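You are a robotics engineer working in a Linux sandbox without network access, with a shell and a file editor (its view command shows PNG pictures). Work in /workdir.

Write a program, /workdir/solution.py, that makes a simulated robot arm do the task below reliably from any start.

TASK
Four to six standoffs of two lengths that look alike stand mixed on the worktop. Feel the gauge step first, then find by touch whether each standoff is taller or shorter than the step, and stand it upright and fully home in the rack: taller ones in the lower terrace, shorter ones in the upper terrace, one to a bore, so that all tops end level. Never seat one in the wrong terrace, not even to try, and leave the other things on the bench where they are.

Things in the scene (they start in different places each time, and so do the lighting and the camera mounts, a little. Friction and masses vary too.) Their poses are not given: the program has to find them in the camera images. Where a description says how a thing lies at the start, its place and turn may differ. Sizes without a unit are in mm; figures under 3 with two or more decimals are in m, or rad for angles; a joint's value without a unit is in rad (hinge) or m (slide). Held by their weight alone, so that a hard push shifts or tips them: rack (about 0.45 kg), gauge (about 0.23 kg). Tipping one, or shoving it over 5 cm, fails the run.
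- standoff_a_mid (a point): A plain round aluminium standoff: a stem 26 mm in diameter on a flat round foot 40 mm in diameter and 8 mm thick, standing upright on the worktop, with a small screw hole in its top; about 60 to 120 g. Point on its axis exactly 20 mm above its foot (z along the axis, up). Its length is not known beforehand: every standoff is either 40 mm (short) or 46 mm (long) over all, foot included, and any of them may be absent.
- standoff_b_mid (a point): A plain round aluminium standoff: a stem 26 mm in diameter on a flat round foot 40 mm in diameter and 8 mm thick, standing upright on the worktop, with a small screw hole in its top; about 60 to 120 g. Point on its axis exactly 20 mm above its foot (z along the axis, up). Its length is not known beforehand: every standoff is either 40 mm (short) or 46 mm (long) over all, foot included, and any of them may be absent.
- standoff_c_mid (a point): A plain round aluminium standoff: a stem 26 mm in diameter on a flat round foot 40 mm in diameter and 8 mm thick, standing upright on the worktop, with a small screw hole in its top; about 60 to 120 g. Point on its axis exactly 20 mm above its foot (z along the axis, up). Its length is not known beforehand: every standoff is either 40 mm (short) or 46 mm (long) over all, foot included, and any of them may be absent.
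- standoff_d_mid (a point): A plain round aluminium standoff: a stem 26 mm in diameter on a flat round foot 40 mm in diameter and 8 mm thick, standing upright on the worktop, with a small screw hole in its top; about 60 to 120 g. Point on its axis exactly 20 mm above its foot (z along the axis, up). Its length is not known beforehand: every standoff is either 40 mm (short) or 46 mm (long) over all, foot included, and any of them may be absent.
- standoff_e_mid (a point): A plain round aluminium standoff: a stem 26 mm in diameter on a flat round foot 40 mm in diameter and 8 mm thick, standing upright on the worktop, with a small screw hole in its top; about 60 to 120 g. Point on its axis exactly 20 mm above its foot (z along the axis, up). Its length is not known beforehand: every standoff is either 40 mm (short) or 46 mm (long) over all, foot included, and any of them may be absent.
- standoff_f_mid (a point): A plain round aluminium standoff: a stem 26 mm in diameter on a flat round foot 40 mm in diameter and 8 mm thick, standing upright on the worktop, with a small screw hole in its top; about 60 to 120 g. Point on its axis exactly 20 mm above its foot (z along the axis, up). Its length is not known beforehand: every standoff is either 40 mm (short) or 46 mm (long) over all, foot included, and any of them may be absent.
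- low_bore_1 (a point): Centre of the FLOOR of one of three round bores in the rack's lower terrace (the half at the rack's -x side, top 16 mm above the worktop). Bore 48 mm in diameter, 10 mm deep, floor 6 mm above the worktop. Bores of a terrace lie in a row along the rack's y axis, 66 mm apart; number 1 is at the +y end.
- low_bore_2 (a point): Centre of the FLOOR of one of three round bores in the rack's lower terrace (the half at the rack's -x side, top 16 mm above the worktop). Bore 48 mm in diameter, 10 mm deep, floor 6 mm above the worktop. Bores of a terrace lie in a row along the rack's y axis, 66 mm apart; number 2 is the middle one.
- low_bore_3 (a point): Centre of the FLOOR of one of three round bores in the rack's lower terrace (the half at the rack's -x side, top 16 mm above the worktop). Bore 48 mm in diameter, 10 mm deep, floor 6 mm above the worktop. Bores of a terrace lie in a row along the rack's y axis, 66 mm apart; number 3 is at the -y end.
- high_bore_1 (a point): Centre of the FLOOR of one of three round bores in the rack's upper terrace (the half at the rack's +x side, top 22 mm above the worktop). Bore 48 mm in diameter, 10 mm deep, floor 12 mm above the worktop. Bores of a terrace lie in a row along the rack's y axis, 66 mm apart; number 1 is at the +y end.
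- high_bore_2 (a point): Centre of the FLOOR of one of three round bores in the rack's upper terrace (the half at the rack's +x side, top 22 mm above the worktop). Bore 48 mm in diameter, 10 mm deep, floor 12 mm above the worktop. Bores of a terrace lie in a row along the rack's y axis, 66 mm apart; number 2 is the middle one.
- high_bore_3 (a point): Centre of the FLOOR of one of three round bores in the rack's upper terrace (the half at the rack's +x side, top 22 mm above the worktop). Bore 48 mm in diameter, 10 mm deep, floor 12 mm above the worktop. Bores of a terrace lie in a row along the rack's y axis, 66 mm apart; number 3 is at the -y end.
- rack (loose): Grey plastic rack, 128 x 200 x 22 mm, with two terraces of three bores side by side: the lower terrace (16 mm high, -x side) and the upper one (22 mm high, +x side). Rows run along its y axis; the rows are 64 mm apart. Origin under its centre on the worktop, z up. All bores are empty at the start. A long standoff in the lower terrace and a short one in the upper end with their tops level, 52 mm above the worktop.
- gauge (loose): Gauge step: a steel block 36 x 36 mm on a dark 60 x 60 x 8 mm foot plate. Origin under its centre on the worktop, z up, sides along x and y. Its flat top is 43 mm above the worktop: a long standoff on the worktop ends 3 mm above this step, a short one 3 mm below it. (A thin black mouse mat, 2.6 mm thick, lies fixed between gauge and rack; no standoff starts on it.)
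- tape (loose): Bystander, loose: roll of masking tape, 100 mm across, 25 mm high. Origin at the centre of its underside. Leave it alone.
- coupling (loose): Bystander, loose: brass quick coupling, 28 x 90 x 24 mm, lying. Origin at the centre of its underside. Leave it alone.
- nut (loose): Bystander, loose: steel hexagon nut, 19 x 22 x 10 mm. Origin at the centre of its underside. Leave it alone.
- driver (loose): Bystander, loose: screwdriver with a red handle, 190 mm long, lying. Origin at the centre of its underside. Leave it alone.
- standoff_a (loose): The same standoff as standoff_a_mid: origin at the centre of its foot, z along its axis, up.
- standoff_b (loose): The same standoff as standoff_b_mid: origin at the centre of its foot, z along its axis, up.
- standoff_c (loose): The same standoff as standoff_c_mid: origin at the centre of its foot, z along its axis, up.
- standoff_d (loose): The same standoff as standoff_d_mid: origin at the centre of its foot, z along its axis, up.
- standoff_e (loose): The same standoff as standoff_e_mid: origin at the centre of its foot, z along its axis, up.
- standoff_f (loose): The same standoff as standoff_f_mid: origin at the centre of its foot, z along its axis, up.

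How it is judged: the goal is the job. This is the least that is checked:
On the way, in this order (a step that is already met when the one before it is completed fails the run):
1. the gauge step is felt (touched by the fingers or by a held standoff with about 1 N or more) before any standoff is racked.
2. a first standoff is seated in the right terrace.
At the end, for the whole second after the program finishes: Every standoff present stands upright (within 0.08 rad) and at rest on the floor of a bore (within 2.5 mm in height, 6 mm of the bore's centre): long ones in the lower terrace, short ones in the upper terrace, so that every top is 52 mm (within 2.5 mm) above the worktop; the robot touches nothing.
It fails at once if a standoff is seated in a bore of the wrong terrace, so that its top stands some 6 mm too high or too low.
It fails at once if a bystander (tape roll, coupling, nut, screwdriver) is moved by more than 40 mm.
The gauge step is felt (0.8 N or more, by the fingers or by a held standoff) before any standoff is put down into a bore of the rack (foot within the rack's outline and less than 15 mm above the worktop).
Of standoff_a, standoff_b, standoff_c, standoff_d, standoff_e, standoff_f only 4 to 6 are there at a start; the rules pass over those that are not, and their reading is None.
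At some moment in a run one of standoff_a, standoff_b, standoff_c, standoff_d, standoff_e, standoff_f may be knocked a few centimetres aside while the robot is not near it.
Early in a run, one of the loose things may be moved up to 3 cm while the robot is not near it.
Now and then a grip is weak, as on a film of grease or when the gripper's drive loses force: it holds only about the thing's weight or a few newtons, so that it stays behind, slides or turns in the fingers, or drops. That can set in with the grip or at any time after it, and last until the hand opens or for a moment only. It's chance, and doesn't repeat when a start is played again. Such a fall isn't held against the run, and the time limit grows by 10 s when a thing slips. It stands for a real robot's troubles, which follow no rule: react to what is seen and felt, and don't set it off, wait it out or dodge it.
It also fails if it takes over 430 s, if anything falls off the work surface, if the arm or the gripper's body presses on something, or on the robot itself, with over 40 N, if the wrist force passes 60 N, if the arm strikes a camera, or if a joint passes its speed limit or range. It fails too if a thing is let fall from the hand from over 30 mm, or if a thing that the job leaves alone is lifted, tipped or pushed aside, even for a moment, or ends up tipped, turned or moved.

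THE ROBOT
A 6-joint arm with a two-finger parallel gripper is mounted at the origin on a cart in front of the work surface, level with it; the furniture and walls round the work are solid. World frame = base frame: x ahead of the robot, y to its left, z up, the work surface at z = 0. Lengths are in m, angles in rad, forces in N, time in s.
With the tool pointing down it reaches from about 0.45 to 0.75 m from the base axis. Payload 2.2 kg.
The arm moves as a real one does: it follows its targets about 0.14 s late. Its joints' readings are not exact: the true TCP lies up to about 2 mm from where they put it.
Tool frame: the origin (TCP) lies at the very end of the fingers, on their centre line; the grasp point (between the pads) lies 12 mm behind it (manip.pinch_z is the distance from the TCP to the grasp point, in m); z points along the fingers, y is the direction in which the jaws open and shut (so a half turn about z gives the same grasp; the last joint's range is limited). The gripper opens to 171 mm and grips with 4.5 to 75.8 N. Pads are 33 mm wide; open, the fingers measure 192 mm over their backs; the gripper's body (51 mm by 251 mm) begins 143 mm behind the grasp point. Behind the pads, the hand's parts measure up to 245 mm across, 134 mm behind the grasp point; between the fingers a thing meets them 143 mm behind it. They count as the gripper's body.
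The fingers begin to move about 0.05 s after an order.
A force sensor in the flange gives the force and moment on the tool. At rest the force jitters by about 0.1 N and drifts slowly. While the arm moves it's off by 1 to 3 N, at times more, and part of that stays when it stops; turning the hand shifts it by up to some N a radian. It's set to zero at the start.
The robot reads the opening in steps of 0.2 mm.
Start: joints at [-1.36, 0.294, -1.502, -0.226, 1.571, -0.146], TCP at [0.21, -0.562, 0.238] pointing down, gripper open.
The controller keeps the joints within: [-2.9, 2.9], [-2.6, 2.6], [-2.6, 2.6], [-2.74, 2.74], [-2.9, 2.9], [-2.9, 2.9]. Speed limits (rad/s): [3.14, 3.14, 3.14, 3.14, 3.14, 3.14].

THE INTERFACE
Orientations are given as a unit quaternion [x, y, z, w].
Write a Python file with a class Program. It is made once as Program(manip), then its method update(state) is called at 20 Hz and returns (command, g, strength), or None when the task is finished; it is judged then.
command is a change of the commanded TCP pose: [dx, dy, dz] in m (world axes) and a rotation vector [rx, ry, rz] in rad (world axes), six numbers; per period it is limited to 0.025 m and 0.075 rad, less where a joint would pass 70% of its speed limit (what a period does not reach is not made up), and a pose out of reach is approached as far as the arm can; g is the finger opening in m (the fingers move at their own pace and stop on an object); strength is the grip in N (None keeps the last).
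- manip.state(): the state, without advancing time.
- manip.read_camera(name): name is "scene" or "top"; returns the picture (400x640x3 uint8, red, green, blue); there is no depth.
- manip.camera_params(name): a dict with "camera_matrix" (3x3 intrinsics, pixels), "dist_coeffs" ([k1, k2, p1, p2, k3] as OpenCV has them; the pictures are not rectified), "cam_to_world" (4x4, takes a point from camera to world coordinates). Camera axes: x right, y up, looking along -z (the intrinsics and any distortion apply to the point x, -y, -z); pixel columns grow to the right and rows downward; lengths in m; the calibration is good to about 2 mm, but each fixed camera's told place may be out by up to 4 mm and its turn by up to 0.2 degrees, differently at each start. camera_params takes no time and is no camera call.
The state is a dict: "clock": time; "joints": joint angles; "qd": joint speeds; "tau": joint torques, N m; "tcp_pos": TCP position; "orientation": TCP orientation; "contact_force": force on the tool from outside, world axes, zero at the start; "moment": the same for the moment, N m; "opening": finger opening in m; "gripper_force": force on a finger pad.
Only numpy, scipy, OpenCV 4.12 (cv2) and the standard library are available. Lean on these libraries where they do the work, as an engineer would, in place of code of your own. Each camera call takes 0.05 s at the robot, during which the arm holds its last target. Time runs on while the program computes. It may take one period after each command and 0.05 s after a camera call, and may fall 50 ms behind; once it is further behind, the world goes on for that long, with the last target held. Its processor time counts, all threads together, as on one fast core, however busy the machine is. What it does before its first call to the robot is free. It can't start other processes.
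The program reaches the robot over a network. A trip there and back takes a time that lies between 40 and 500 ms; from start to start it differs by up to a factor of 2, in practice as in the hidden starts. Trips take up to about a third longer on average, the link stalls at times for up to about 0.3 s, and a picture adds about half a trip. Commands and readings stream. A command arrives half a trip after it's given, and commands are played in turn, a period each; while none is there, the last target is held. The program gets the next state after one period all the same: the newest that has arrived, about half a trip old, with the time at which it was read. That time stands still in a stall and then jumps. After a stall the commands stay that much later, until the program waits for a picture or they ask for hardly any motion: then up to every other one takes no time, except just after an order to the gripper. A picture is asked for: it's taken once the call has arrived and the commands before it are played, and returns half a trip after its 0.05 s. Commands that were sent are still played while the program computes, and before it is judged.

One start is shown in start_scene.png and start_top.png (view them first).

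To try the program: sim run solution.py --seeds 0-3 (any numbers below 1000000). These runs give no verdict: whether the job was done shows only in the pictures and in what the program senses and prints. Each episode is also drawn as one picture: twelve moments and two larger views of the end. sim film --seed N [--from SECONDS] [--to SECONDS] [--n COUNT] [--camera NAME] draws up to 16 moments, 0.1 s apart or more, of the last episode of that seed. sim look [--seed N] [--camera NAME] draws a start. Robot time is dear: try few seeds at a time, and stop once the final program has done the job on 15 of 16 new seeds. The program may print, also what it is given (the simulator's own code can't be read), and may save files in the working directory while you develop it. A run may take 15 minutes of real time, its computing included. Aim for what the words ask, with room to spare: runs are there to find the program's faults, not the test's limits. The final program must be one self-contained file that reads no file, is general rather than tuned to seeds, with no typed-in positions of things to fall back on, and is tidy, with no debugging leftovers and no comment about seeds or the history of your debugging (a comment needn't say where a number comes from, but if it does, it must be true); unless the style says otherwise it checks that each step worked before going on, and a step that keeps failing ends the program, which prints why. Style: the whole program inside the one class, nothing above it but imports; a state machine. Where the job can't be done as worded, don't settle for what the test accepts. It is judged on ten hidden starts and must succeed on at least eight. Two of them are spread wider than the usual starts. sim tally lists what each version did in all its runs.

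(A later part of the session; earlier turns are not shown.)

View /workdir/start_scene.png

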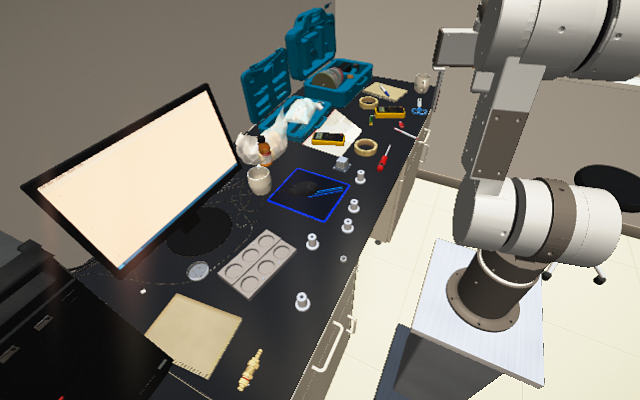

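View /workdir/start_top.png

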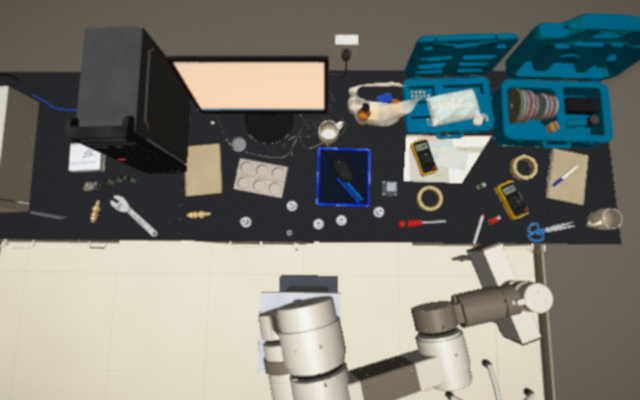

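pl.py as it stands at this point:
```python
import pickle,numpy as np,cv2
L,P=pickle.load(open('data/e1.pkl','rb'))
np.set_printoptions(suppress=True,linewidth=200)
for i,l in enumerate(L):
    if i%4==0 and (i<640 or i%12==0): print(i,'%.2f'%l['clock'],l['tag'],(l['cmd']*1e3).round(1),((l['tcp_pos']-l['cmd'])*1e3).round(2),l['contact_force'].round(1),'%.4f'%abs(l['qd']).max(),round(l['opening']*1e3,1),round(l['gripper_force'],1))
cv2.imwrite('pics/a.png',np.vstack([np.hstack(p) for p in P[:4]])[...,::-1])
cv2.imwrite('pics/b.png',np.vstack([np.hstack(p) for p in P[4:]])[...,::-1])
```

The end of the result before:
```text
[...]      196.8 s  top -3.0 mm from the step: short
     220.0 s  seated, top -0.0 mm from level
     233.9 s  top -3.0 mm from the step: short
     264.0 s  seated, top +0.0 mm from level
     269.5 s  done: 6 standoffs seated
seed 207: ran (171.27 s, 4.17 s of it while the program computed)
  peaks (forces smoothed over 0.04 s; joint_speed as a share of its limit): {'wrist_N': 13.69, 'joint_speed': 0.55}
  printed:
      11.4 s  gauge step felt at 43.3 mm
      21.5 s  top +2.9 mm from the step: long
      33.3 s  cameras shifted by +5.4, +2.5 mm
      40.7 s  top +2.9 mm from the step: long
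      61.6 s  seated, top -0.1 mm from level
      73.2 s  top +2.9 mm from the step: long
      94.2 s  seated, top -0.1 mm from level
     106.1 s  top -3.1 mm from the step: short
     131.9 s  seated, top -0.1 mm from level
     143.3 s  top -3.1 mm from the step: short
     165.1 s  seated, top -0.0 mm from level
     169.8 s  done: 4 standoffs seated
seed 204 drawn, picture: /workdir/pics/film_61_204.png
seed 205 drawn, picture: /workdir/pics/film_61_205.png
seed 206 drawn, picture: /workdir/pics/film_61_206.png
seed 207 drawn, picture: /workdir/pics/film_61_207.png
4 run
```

```bash
cd /workdir && cat > ends.py <<'E'
import sys,glob,cv2,numpy as np,os
rows=[]
for s in sys.argv[1:]:
    f=max(glob.glob(f'pics/film_*_{s}.png'),key=os.path.getmtime); im=cv2.imread(f)
    a=cv2.resize(im[40:225,70:240],(368,400),interpolation=cv2.INTER_CUBIC)
    b=cv2.resize(im[810:970,130:480],(875,400),interpolation=cv2.INTER_CUBIC)
    c=cv2.resize(im[860:1010,780:930],(400,400),interpolation=cv2.INTER_CUBIC)
    r=np.hstack([a,b,c]); cv2.putText(r,s,(5,25),0,.8,(0,255,255),2); rows.append(r)
cv2.imwrite('pics/a.png',np.vstack(rows))
E
python3 ends.py 204 205 206 207
```

View /workdir/pics/a.png

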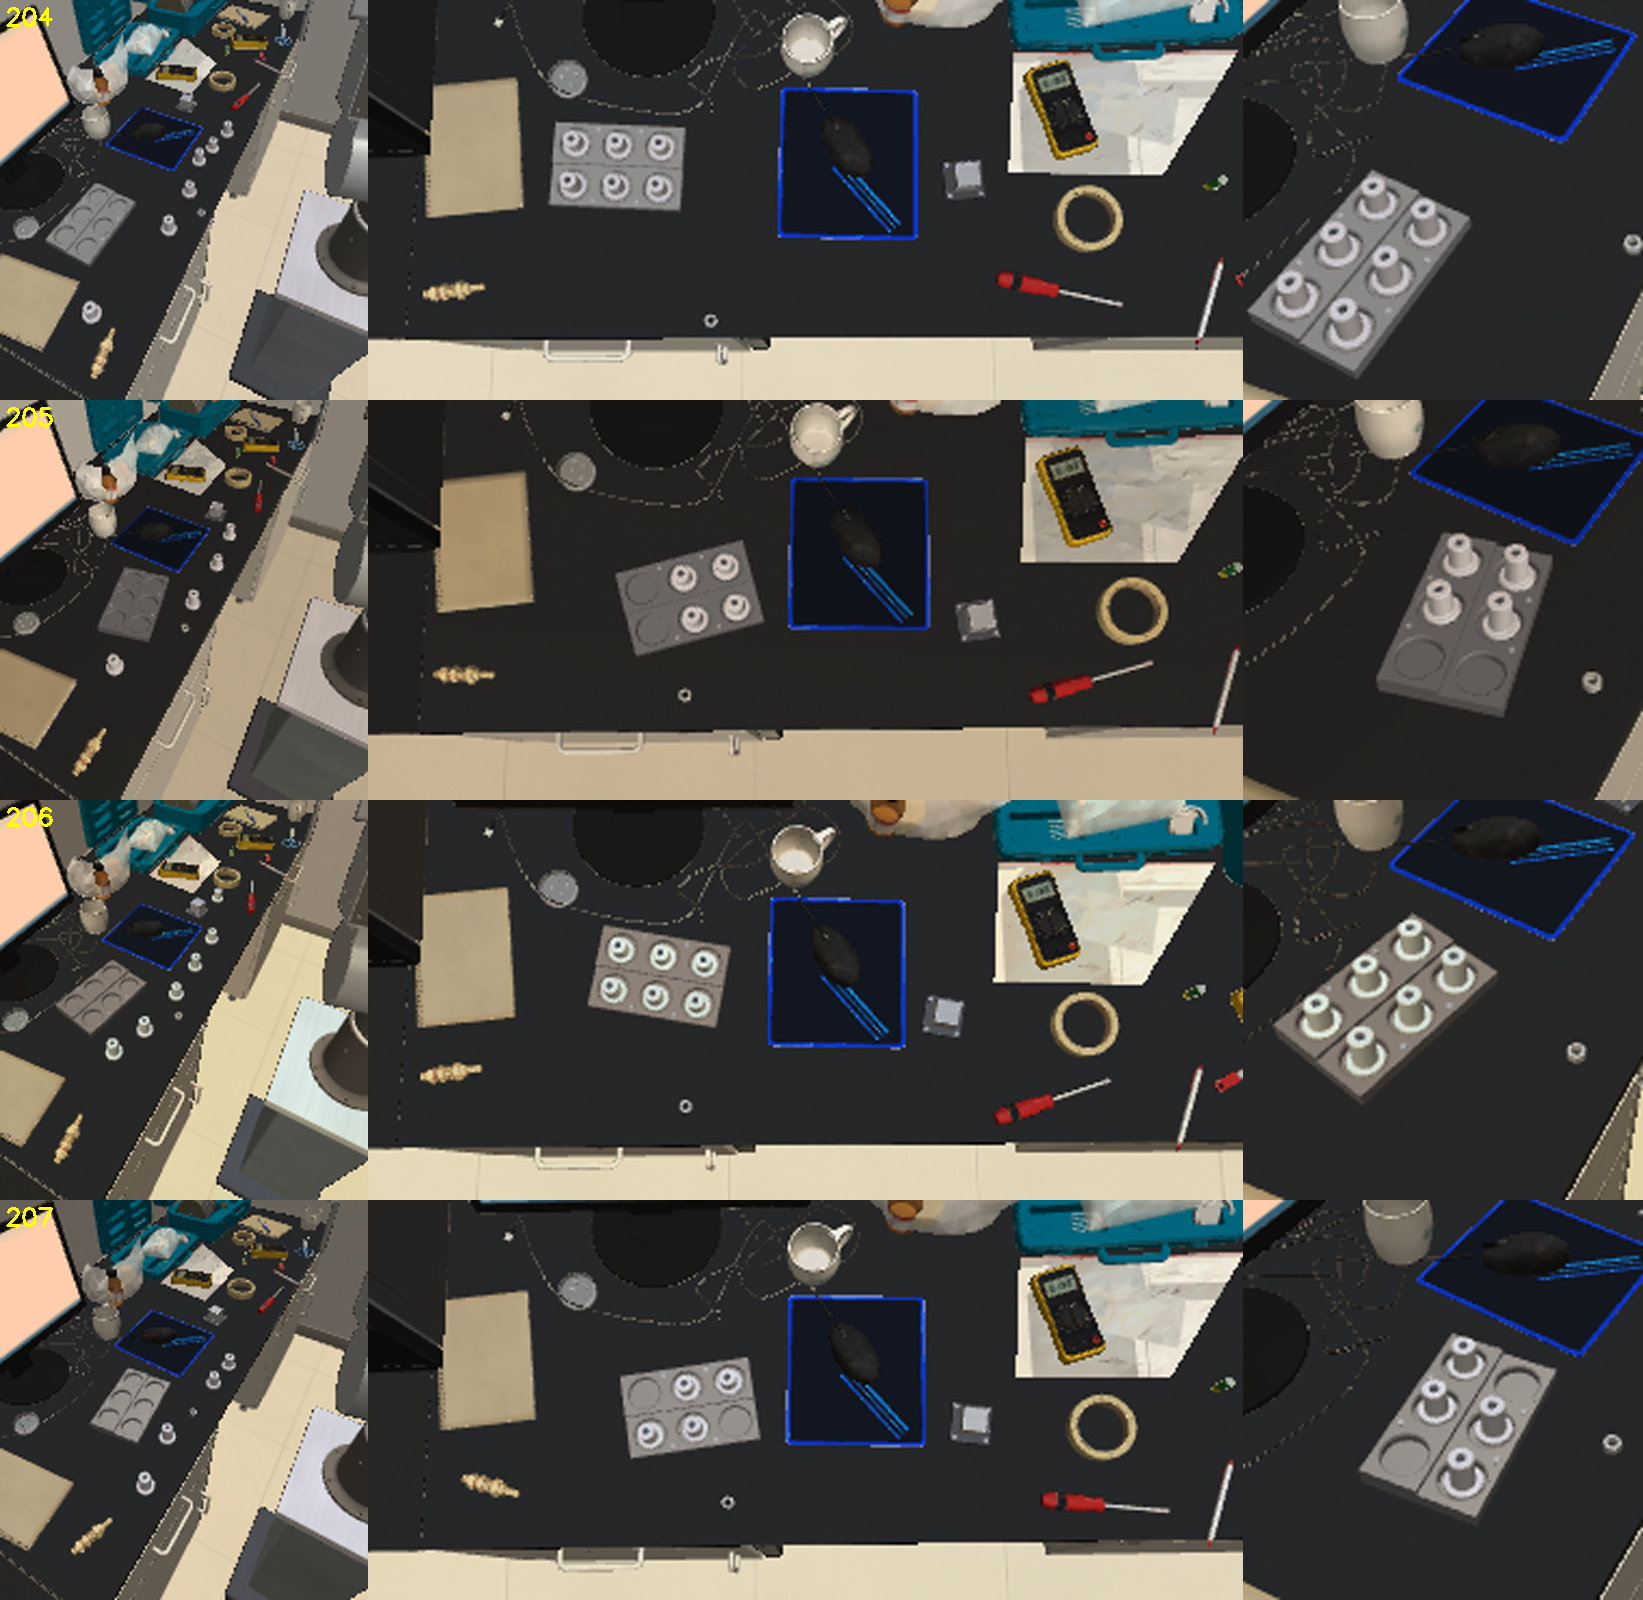

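```bash
cd /workdir && sim run solution.py --seeds 208-211 2>&1 | tee final_208.txt; python3 ends.py 208 209 210 211
```

View /workdir/pics/a.png

```text
seed 208: ran (285.22 s, 4.72 s of it while the program computed)
  peaks (forces smoothed over 0.04 s; joint_speed as a share of its limit): {'wrist_N': 16.8, 'joint_speed': 0.56}
  printed:
      11.8 s  gauge step felt at 43.3 mm
      23.1 s  top -3.1 mm from the step: short
      35.9 s  cameras shifted by +1.0, +1.9 mm
      44.4 s  top -3.1 mm from the step: short
      68.4 s  seated, top -0.0 mm from level
      82.4 s  top -3.1 mm from the step: short
     106.6 s  seated, top -0.0 mm from level
     119.3 s  top +2.9 mm from the step: long
     143.5 s  seated, top -0.1 mm from level
     154.4 s  top +2.9 mm from the step: long
     178.2 s  seated, top -0.1 mm from level
     189.1 s  top +2.9 mm from the step: long
     214.2 s  seated, top -0.1 mm from level
     218.2 s  fetching a standoff tilted by 0.00 rad to a clear spot
     253.5 s  top -3.1 mm from the step: short
     278.3 s  seated, top -0.0 mm from level
     283.6 s  done: 6 standoffs seated
seed 209: ran (290.78 s, 4.88 s of it while the program computed)
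  peaks (forces smoothed over 0.04 s; joint_speed as a share of its limit): {'wrist_N': 19.07, 'joint_speed': 0.53}
  printed:
      12.2 s  gauge step felt at 43.3 mm
      23.3 s  top +3.0 mm from the step: long
      41.7 s  cameras shifted by +2.0, +4.6 mm
      50.2 s  top +2.9 mm from the step: long
      73.8 s  seated, top -0.1 mm from level
      86.6 s  top -3.1 mm from the step: short
     110.7 s  seated, top -0.1 mm from level
     123.4 s  top -3.1 mm from the step: short
     147.6 s  seated, top -0.0 mm from level
     159.9 s  top -3.1 mm from the step: short
     186.6 s  seated, top -0.1 mm from level
     190.9 s  fetching a standoff tilted by 0.00 rad to a clear spot
     226.7 s  top +2.9 mm from the step: long
     249.8 s  seated, top -0.1 mm from level
     261.4 s  top +2.9 mm from the step: long
     284.1 s  seated, top -0.1 mm from level
     289.2 s  done: 6 standoffs seated
seed 210: ran (319.77 s, 5.32 s of it while the program computed)
  peaks (forces smoothed over 0.04 s; joint_speed as a share of its limit): {'wrist_N': 22.07, 'joint_speed': 0.53}
  printed:
      12.0 s  gauge step felt at 43.3 mm
      22.9 s  top +2.9 mm from the step: long
      36.5 s  cameras shifted by -2.8, +9.6 mm
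      44.6 s  top +2.9 mm from the step: long
      68.1 s  seated, top -0.1 mm from level
      80.7 s  top +2.9 mm from the step: long
     104.9 s  seated, top -0.1 mm from level
     119.1 s  top -3.0 mm from the step: short
     145.0 s  seated, top -0.1 mm from level
     157.3 s  top -3.0 mm from the step: short
     166.1 s  carry: the standoff slipped from the fingers
     180.4 s  top -3.0 mm from the step: short
     205.4 s  seated, top -0.0 mm from level
     209.0 s  fetching a standoff tilted by 0.00 rad to a clear spot
     248.2 s  top +2.9 mm from the step: long
     271.8 s  seated, top -0.1 mm from level
     286.1 s  top -3.0 mm from the step: short
     312.5 s  seated, top -0.0 mm from level
     318.1 s  done: 6 standoffs seated
seed 211: ran (200.57 s, 3.91 s of it while the program computed)
  peaks (forces smoothed over 0.04 s; joint_speed as a share of its limit): {'wrist_N': 14.35, 'joint_speed': 0.48}
  printed:
      11.6 s  gauge step felt at 43.3 mm
      21.4 s  top +3.0 mm from the step: long
      33.5 s  cameras shifted by +1.1, +3.5 mm
      40.5 s  top +3.0 mm from the step: long
      62.8 s  seated, top -0.0 mm from level
      75.6 s  top -3.0 mm from the step: short
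      83.2 s  carry: the standoff slipped from the fingers
      99.2 s  top -3.0 mm from the step: short
     121.2 s  seated, top -0.0 mm from level
     134.9 s  top +2.9 mm from the step: long
     156.8 s  seated, top -0.0 mm from level
     170.4 s  top -3.0 mm from the step: short
     193.6 s  seated, top -0.0 mm from level
     199.1 s  done: 4 standoffs seated
seed 208 drawn, picture: /workdir/pics/film_65_208.png
seed 209 drawn, picture: /workdir/pics/film_65_209.png
seed 210 drawn, picture: /workdir/pics/film_65_210.png
seed 211 drawn, picture: /workdir/pics/film_65_211.png
4 run
```

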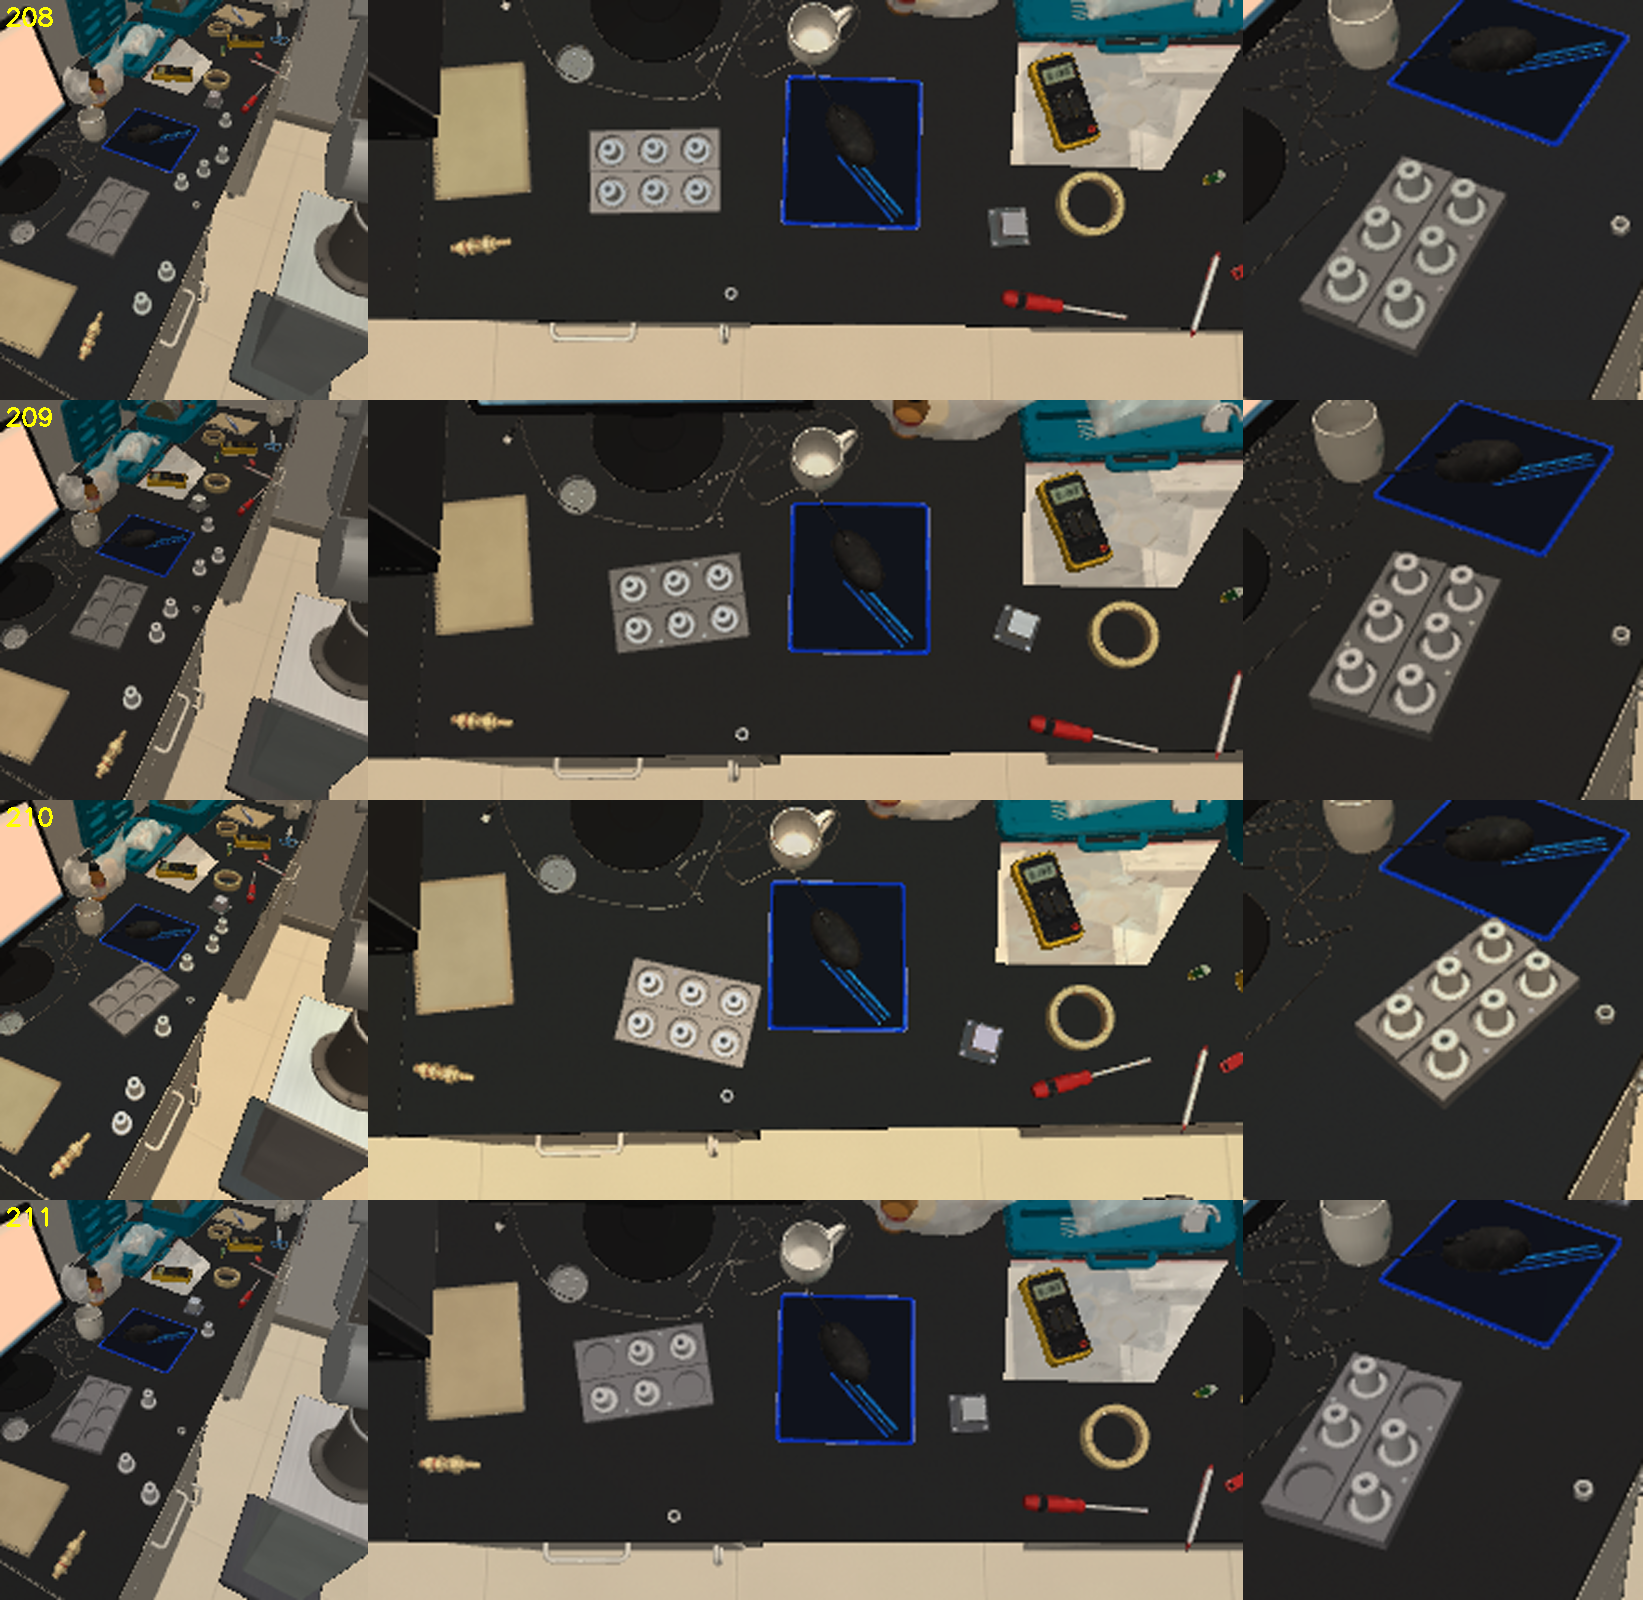

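```bash
cd /workdir && sim tally | tail -4; for a in "208 218.2" "209 190.9" "210 209.0"; do set -- $a; sim film --seed $1 --from $(echo "$2+0.3"|bc) --to $(echo "$2+0.6"|bc) --n 1 --camera top; done
```

```text
version 9, grab.py: 21 runs, on seeds 100-119,202; peak wrist force 0 N, highest fall 0 mm, largest shift of a thing to be left alone 0 mm
version 10, dev.py: 4 runs, on seeds 5,9,11-12; peak wrist force 20 N, highest fall 39 mm, largest shift of a thing to be left alone 0 mm
version 11, solution.py: 4 runs, on seeds 200-203; peak wrist force 18 N, highest fall 0 mm, largest shift of a thing to be left alone 0 mm
version 12, solution.py as it stands: 8 runs, on seeds 204-211; peak wrist force 24 N, highest fall 0 mm, largest shift of a thing to be left alone 0 mm
bash: bc: command not found
bash: bc: command not found
usage: sim film [-h] [--seed SEED] [--from START] [--to STOP] [--n N]
                [--camera CAMERA]
sim film: error: argument --from: expected one argument
bash: bc: command not found
bash: bc: command not found
usage: sim film [-h] [--seed SEED] [--from START] [--to STOP] [--n N]
                [--camera CAMERA]
sim film: error: argument --from: expected one argument
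bash: bc: command not found
bash: bc: command not found
usage: sim film [-h] [--seed SEED] [--from START] [--to STOP] [--n N]
                [--camera CAMERA]
sim film: error: argument --from: expected one argument
```

```bash
cd /workdir && F=""; for a in "208 218.5 219" "209 191.2 191.7" "210 209.3 209.8"; do set -- $a; F="$F $(sim film --seed $1 --from $2 --to $3 --n 1 --camera top | sed 's/picture: //')"; done; echo $F; python3 - $F <<'E'
import sys,cv2,numpy as np
ims=[cv2.imread(f) for f in sys.argv[1:]]; print([i.shape for i in ims])
out=[]
for im in ims:
    g=im.max(2)>0; w=np.where(g.any(0))[0].max()+1; im=im[:,:w]; h=im.shape[0]
    out.append(cv2.resize(im[int(h*.33):int(h*.65),int(w*.2):int(w*.8)],(1200,480),interpolation=cv2.INTER_CUBIC))
cv2.imwrite('pics/a.png',np.vstack(out))
E
```

View /workdir/pics/a.png

```text
/workdir/pics/part_4_208.png /workdir/pics/part_5_209.png /workdir/pics/part_6_210.png
[(450, 1200, 3), (450, 1200, 3), (450, 1200, 3)]
```

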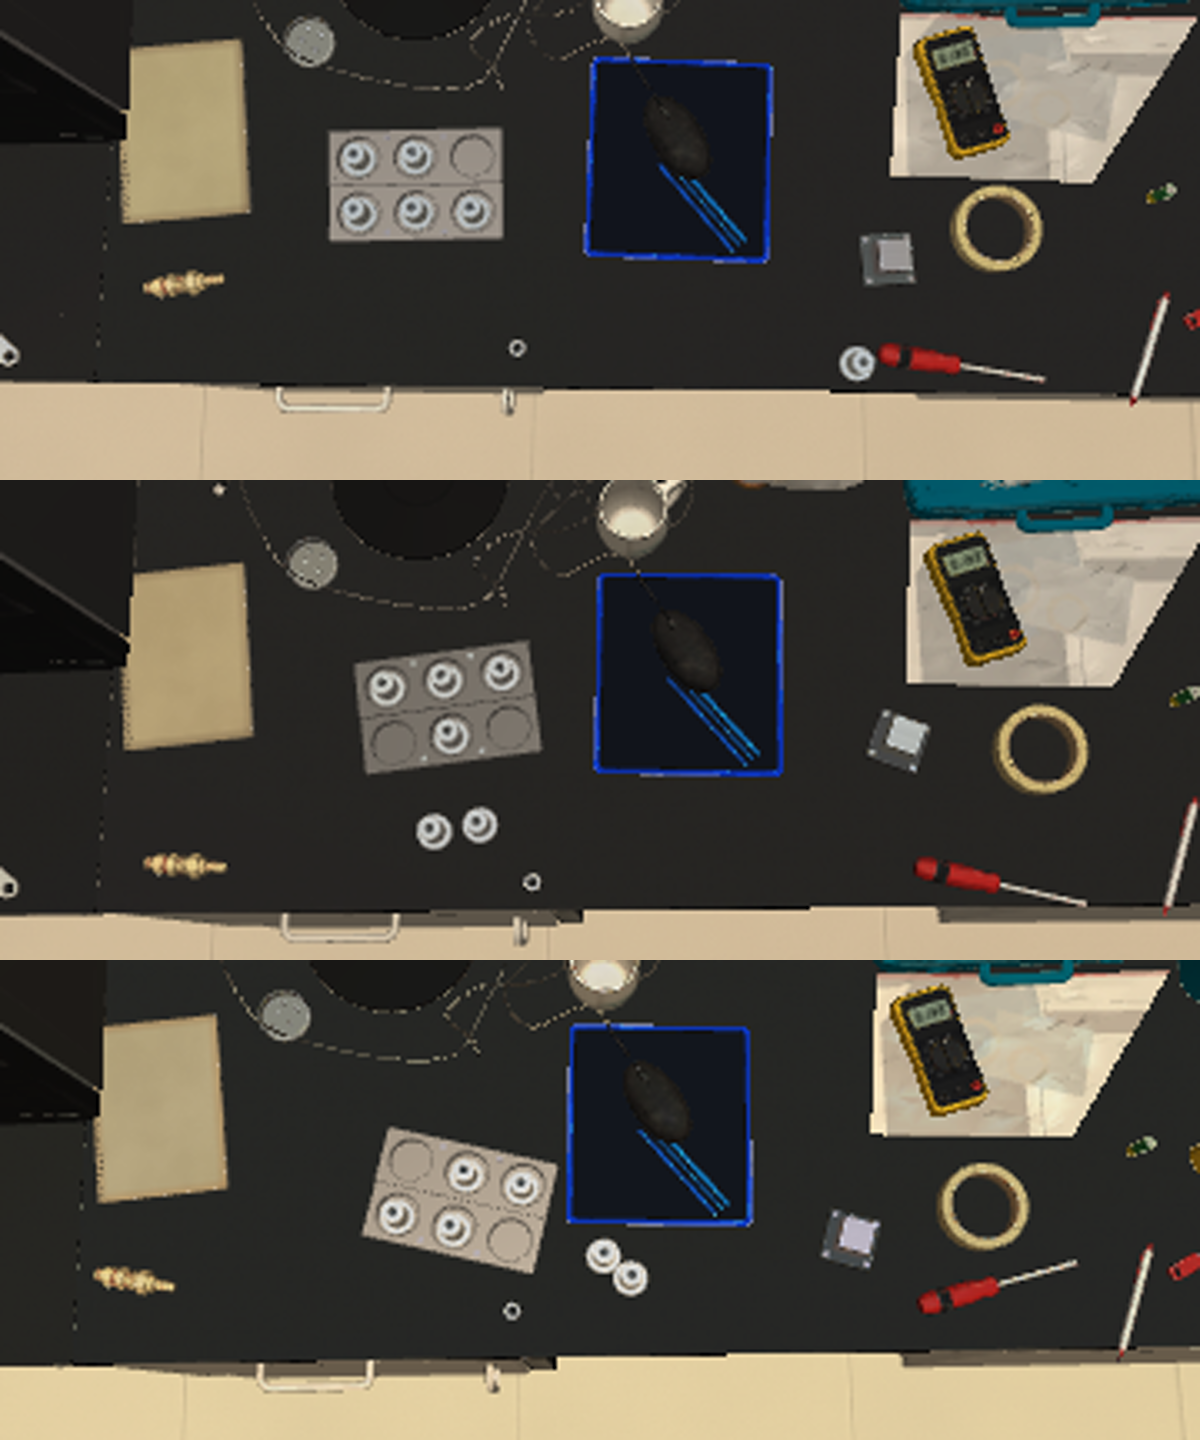

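```bash
cd /workdir && sim run solution.py --seeds 212-215 2>&1 | tee final_212.txt; python3 ends.py 212 213 214 215
```

View /workdir/pics/a.png

```text
seed 212: ran (181.72 s, 3.78 s of it while the program computed)
  peaks (forces smoothed over 0.04 s; joint_speed as a share of its limit): {'wrist_N': 16.27, 'joint_speed': 0.52}
  printed:
      12.0 s  gauge step felt at 43.2 mm
      22.8 s  top +3.0 mm from the step: long
      36.5 s  cameras shifted by -3.0, +0.4 mm
      44.9 s  top +2.9 mm from the step: long
      67.3 s  seated, top -0.0 mm from level
      80.0 s  top -3.0 mm from the step: short
     103.2 s  seated, top -0.0 mm from level
     115.5 s  top -3.0 mm from the step: short
     139.5 s  seated, top -0.0 mm from level
     150.5 s  top +3.0 mm from the step: long
     174.8 s  seated, top -0.0 mm from level
     180.1 s  done: 4 standoffs seated
seed 213: ran (187.42 s, 4.05 s of it while the program computed)
  peaks (forces smoothed over 0.04 s; joint_speed as a share of its limit): {'wrist_N': 14.24, 'joint_speed': 0.45}
  printed:
      11.8 s  gauge step felt at 43.3 mm
      23.9 s  top -3.1 mm from the step: short
      36.7 s  cameras shifted by +3.0, -2.7 mm
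      45.8 s  top -3.1 mm from the step: short
      70.3 s  seated, top -0.0 mm from level
      84.1 s  top -3.1 mm from the step: short
     107.5 s  seated, top -0.0 mm from level
     120.7 s  top -3.1 mm from the step: short
     143.3 s  seated, top -0.0 mm from level
     154.9 s  top +2.9 mm from the step: long
     180.6 s  seated, top -0.1 mm from level
     185.9 s  done: 4 standoffs seated
seed 214: ran (216.62 s, 4.23 s of it while the program computed)
  peaks (forces smoothed over 0.04 s; joint_speed as a share of its limit): {'wrist_N': 19.52, 'joint_speed': 0.49}
  printed:
      11.8 s  gauge step felt at 43.3 mm
      23.6 s  top -3.1 mm from the step: short
      36.2 s  cameras shifted by +1.8, +4.1 mm
      45.1 s  top -3.1 mm from the step: short
      68.9 s  seated, top -0.0 mm from level
      82.2 s  top -3.1 mm from the step: short
     104.3 s  seated, top -0.0 mm from level
     116.5 s  top +2.9 mm from the step: long
     139.4 s  seated, top -0.1 mm from level
     150.1 s  top +2.9 mm from the step: long
     173.8 s  seated, top -0.1 mm from level
     185.5 s  top -3.1 mm from the step: short
     209.7 s  seated, top -0.0 mm from level
     215.1 s  done: 5 standoffs seated
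seed 215: ran (176.59 s, 3.71 s of it while the program computed)
  peaks (forces smoothed over 0.04 s; joint_speed as a share of its limit): {'wrist_N': 13.63, 'joint_speed': 0.5}
  printed:
      11.3 s  gauge step felt at 43.3 mm
      23.0 s  top -3.1 mm from the step: short
      35.2 s  cameras shifted by -0.3, -0.7 mm
      43.8 s  top -3.1 mm from the step: short
      66.3 s  seated, top -0.1 mm from level
      79.2 s  top -3.1 mm from the step: short
     101.6 s  seated, top -0.0 mm from level
     112.4 s  top +2.9 mm from the step: long
     135.5 s  seated, top -0.1 mm from level
     147.1 s  top -3.1 mm from the step: short
     170.1 s  seated, top -0.0 mm from level
     174.9 s  done: 4 standoffs seated
seed 212 drawn, picture: /workdir/pics/film_69_212.png
seed 213 drawn, picture: /workdir/pics/film_69_213.png
seed 214 drawn, picture: /workdir/pics/film_69_214.png
seed 215 drawn, picture: /workdir/pics/film_69_215.png
4 run
```

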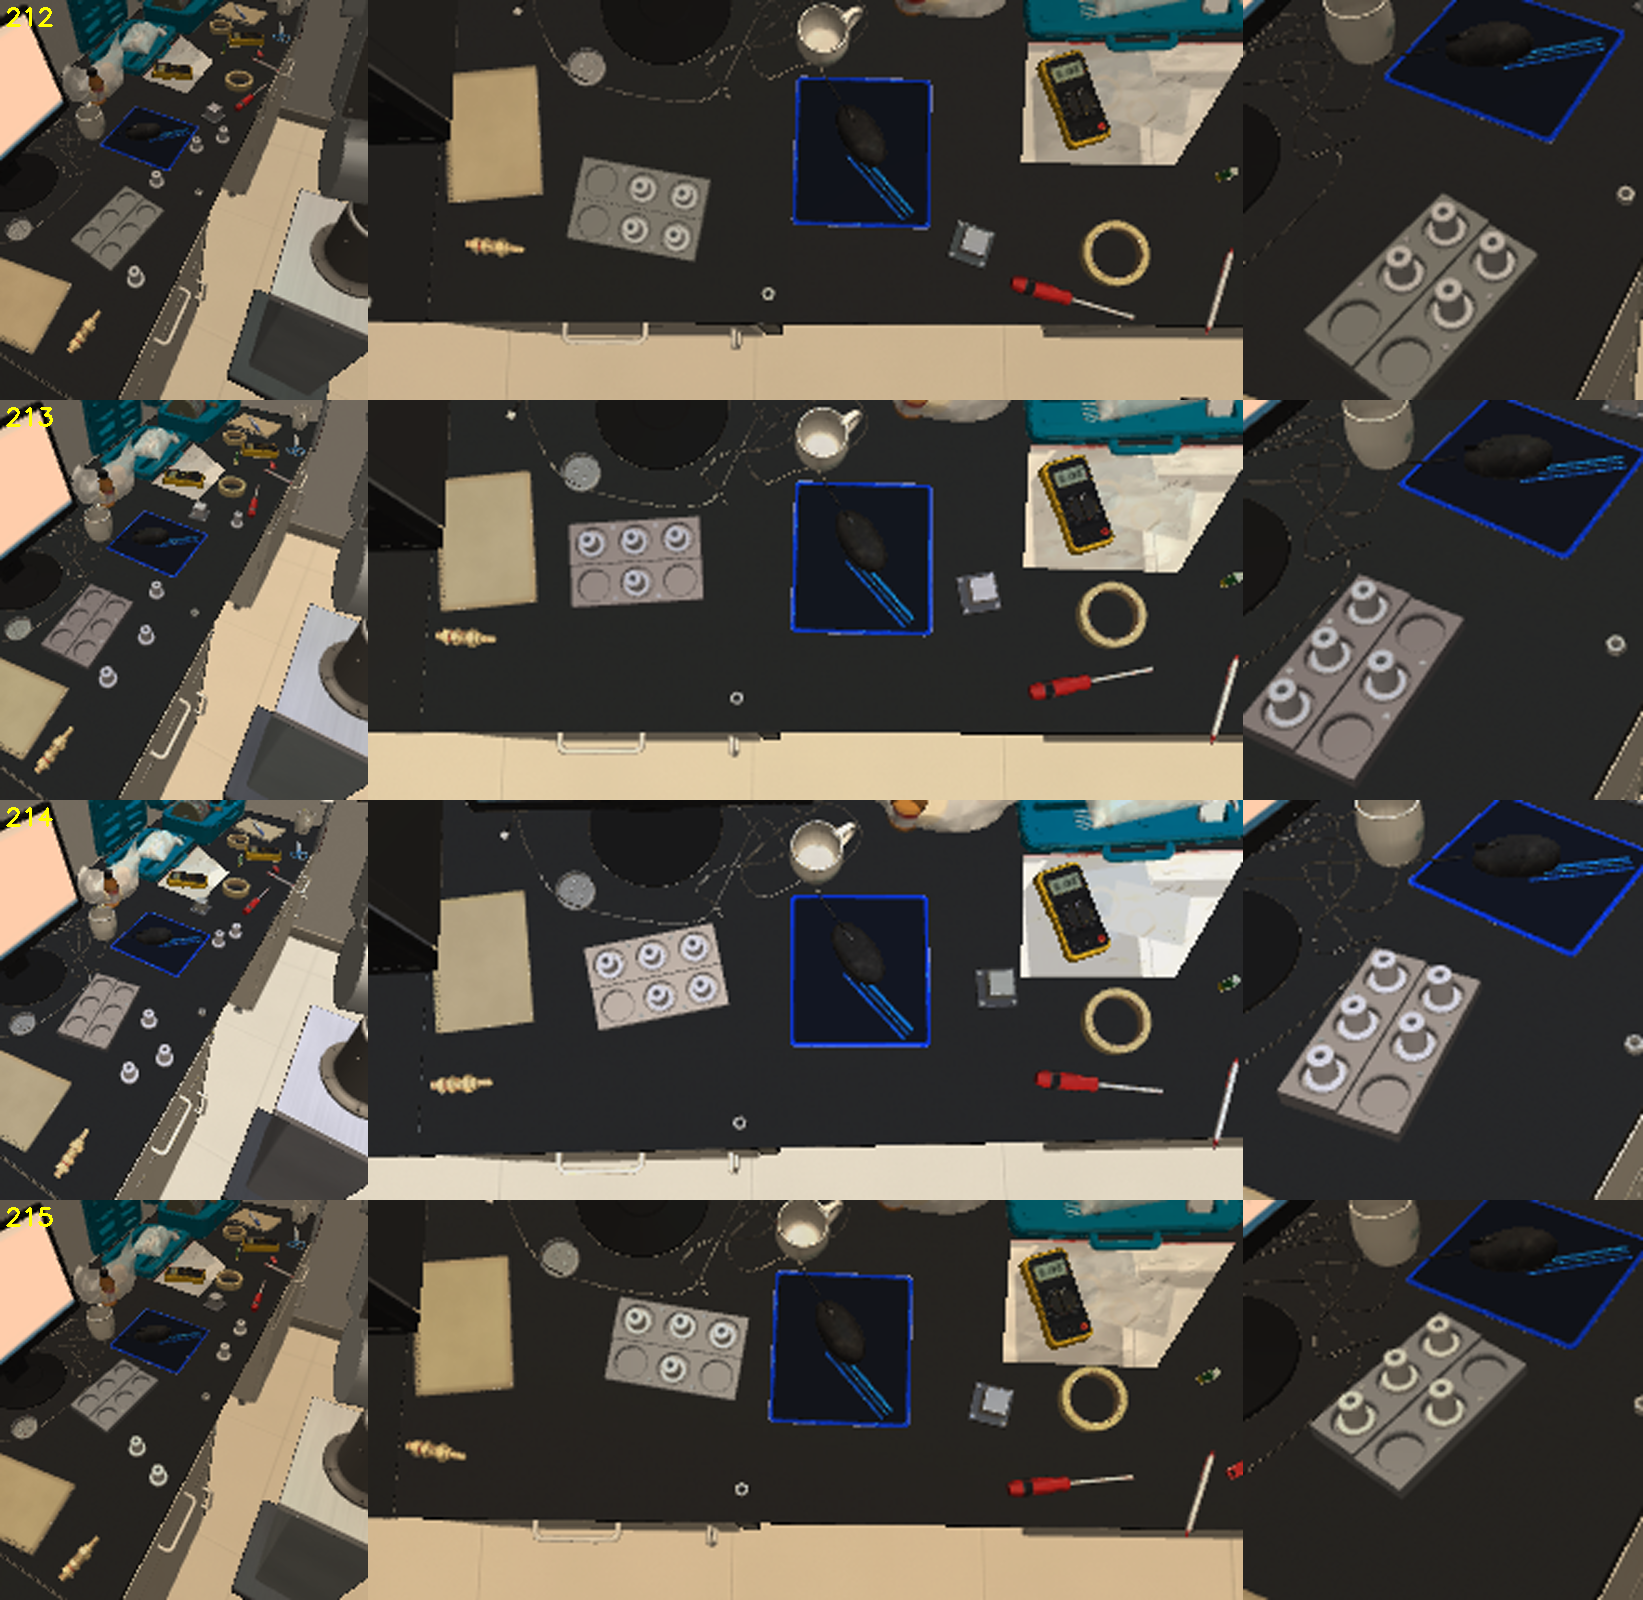

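```bash
cd /workdir && sim run solution.py --seeds 216-219 2>&1 | tee final_216.txt; python3 ends.py 216 217 218 219; sim tally | tail -3; md5sum solution.py
```

View /workdir/pics/a.png

```text
seed 216: ran (172.31 s, 3.84 s of it while the program computed)
  peaks (forces smoothed over 0.04 s; joint_speed as a share of its limit): {'wrist_N': 15.15, 'joint_speed': 0.55}
  printed:
      11.3 s  gauge step felt at 43.3 mm
      21.1 s  top +2.9 mm from the step: long
      33.1 s  cameras shifted by -0.2, -3.2 mm
      40.2 s  top +2.9 mm from the step: long
      61.8 s  seated, top -0.1 mm from level
      73.0 s  top +2.9 mm from the step: long
      94.5 s  seated, top -0.1 mm from level
     106.0 s  top -3.1 mm from the step: short
     130.9 s  seated, top -0.1 mm from level
     142.6 s  top -3.1 mm from the step: short
     165.8 s  seated, top -0.1 mm from level
     170.8 s  done: 4 standoffs seated
seed 217: ran (285.92 s, 5.31 s of it while the program computed)
  peaks (forces smoothed over 0.04 s; joint_speed as a share of its limit): {'wrist_N': 17.49, 'joint_speed': 0.55}
  printed:
      11.7 s  gauge step felt at 43.3 mm
      22.5 s  top +2.9 mm from the step: long
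      35.9 s  cameras shifted by -2.4, -5.2 mm
      43.8 s  top +2.9 mm from the step: long
      66.6 s  seated, top -0.1 mm from level
      78.8 s  top +2.9 mm from the step: long
     101.4 s  seated, top -0.1 mm from level
     114.3 s  top +2.9 mm from the step: long
     138.6 s  seated, top -0.1 mm from level
     150.9 s  top -3.1 mm from the step: short
     178.2 s  seated, top -0.1 mm from level
     190.4 s  top -3.1 mm from the step: short
     214.1 s  seated, top -0.1 mm from level
     217.7 s  fetching a standoff tilted by 0.00 rad to a clear spot
     254.4 s  top -3.1 mm from the step: short
     278.6 s  seated, top -0.0 mm from level
     284.3 s  done: 6 standoffs seated
seed 218: ran (256.52 s, 4.42 s of it while the program computed)
  peaks (forces smoothed over 0.04 s; joint_speed as a share of its limit): {'wrist_N': 16.85, 'joint_speed': 0.55}
  printed:
      12.1 s  gauge step felt at 43.3 mm
      22.9 s  top +2.9 mm from the step: long
      35.9 s  cameras shifted by +1.4, -0.5 mm
      43.7 s  top +2.9 mm from the step: long
      66.3 s  seated, top -0.1 mm from level
      79.7 s  top -3.1 mm from the step: short
     102.8 s  seated, top -0.0 mm from level
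     114.5 s  top +2.9 mm from the step: long
     137.7 s  seated, top -0.1 mm from level
     150.0 s  top -3.1 mm from the step: short
     173.0 s  seated, top -0.0 mm from level
     185.2 s  top -3.0 mm from the step: short
     211.4 s  seated, top -0.0 mm from level
     223.1 s  top +3.0 mm from the step: long
     249.1 s  seated, top -0.0 mm from level
     254.9 s  done: 6 standoffs seated
seed 219: ran (299.81 s, 5.73 s of it while the program computed)
  peaks (forces smoothed over 0.04 s; joint_speed as a share of its limit): {'wrist_N': 19.59, 'joint_speed': 0.55}
  printed:
      12.3 s  gauge step felt at 43.3 mm
      25.9 s  feel_standoff: no top felt where a standoff was seen
      41.1 s  top -3.1 mm from the step: short
      55.0 s  cameras shifted by +2.9, -0.3 mm
      64.9 s  top -3.1 mm from the step: short
      91.4 s  seated, top -0.0 mm from level
     104.1 s  top +2.9 mm from the step: long
     113.1 s  carry: the standoff slipped from the fingers
     127.9 s  top +2.9 mm from the step: long
     152.0 s  seated, top -0.1 mm from level
     165.4 s  top +2.9 mm from the step: long
     174.2 s  carry: the standoff slipped from the fingers
     187.7 s  top +2.9 mm from the step: long
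     212.1 s  seated, top -0.1 mm from level
     225.2 s  top +2.9 mm from the step: long
     251.4 s  seated, top -0.1 mm from level
     266.8 s  top -3.1 mm from the step: short
     292.3 s  seated, top -0.1 mm from level
     298.2 s  done: 5 standoffs seated
seed 216 drawn, picture: /workdir/pics/film_73_216.png
seed 217 drawn, picture: /workdir/pics/film_73_217.png
seed 218 drawn, picture: /workdir/pics/film_73_218.png
seed 219 drawn, picture: /workdir/pics/film_73_219.png
4 run
version 10, dev.py: 4 runs, on seeds 5,9,11-12; peak wrist force 20 N, highest fall 39 mm, largest shift of a thing to be left alone 0 mm
version 11, solution.py: 4 runs, on seeds 200-203; peak wrist force 18 N, highest fall 0 mm, largest shift of a thing to be left alone 0 mm
version 12, solution.py as it stands: 16 runs, on seeds 204-219; peak wrist force 24 N, highest fall 0 mm, largest shift of a thing to be left alone 0 mm
2acb68a393a3966d1f42dbf754e5a038  solution.py
```

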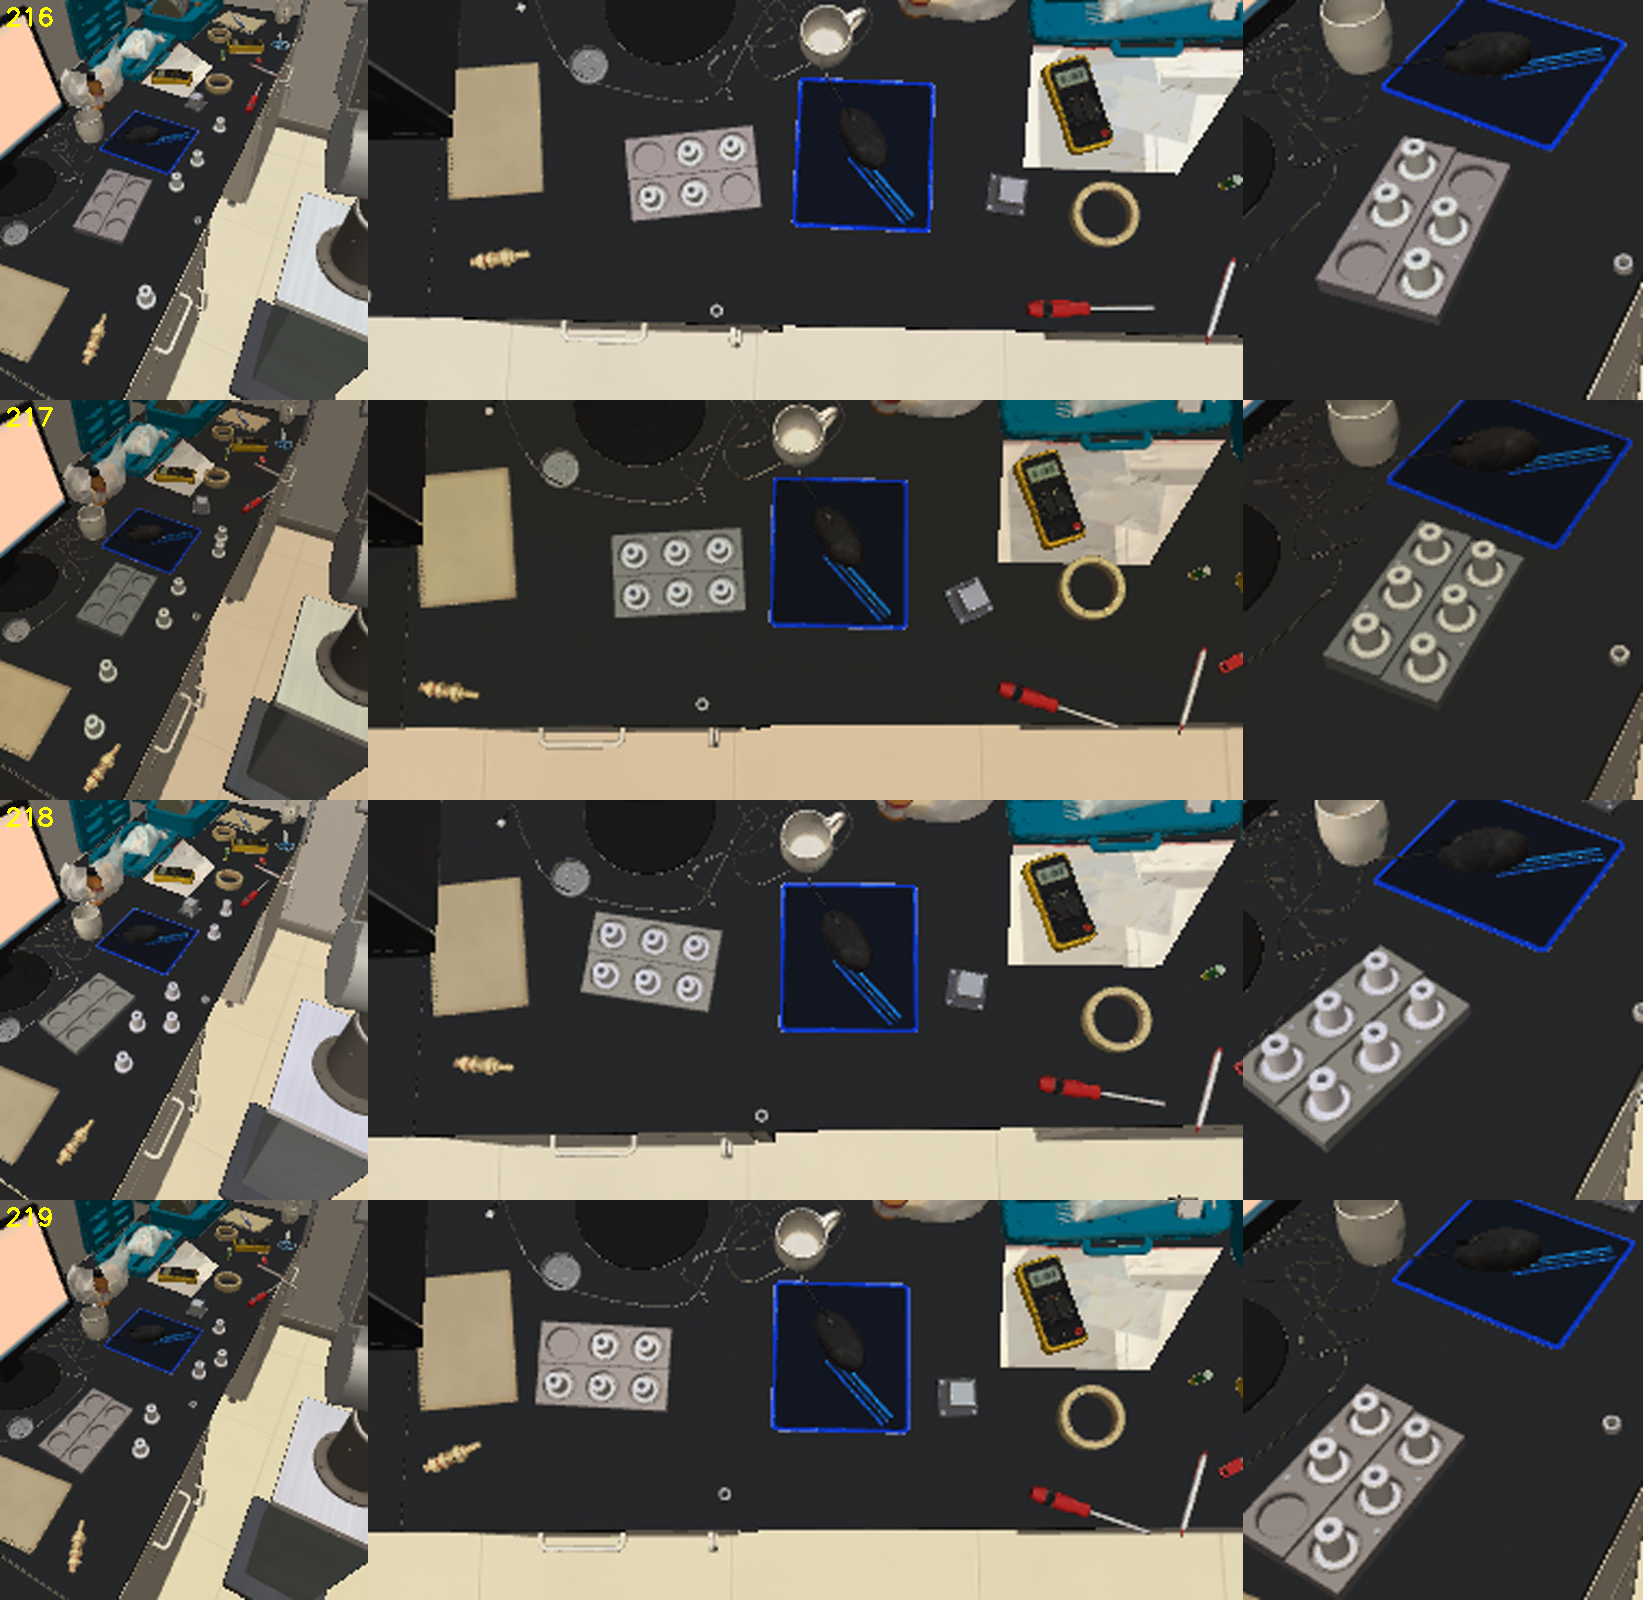

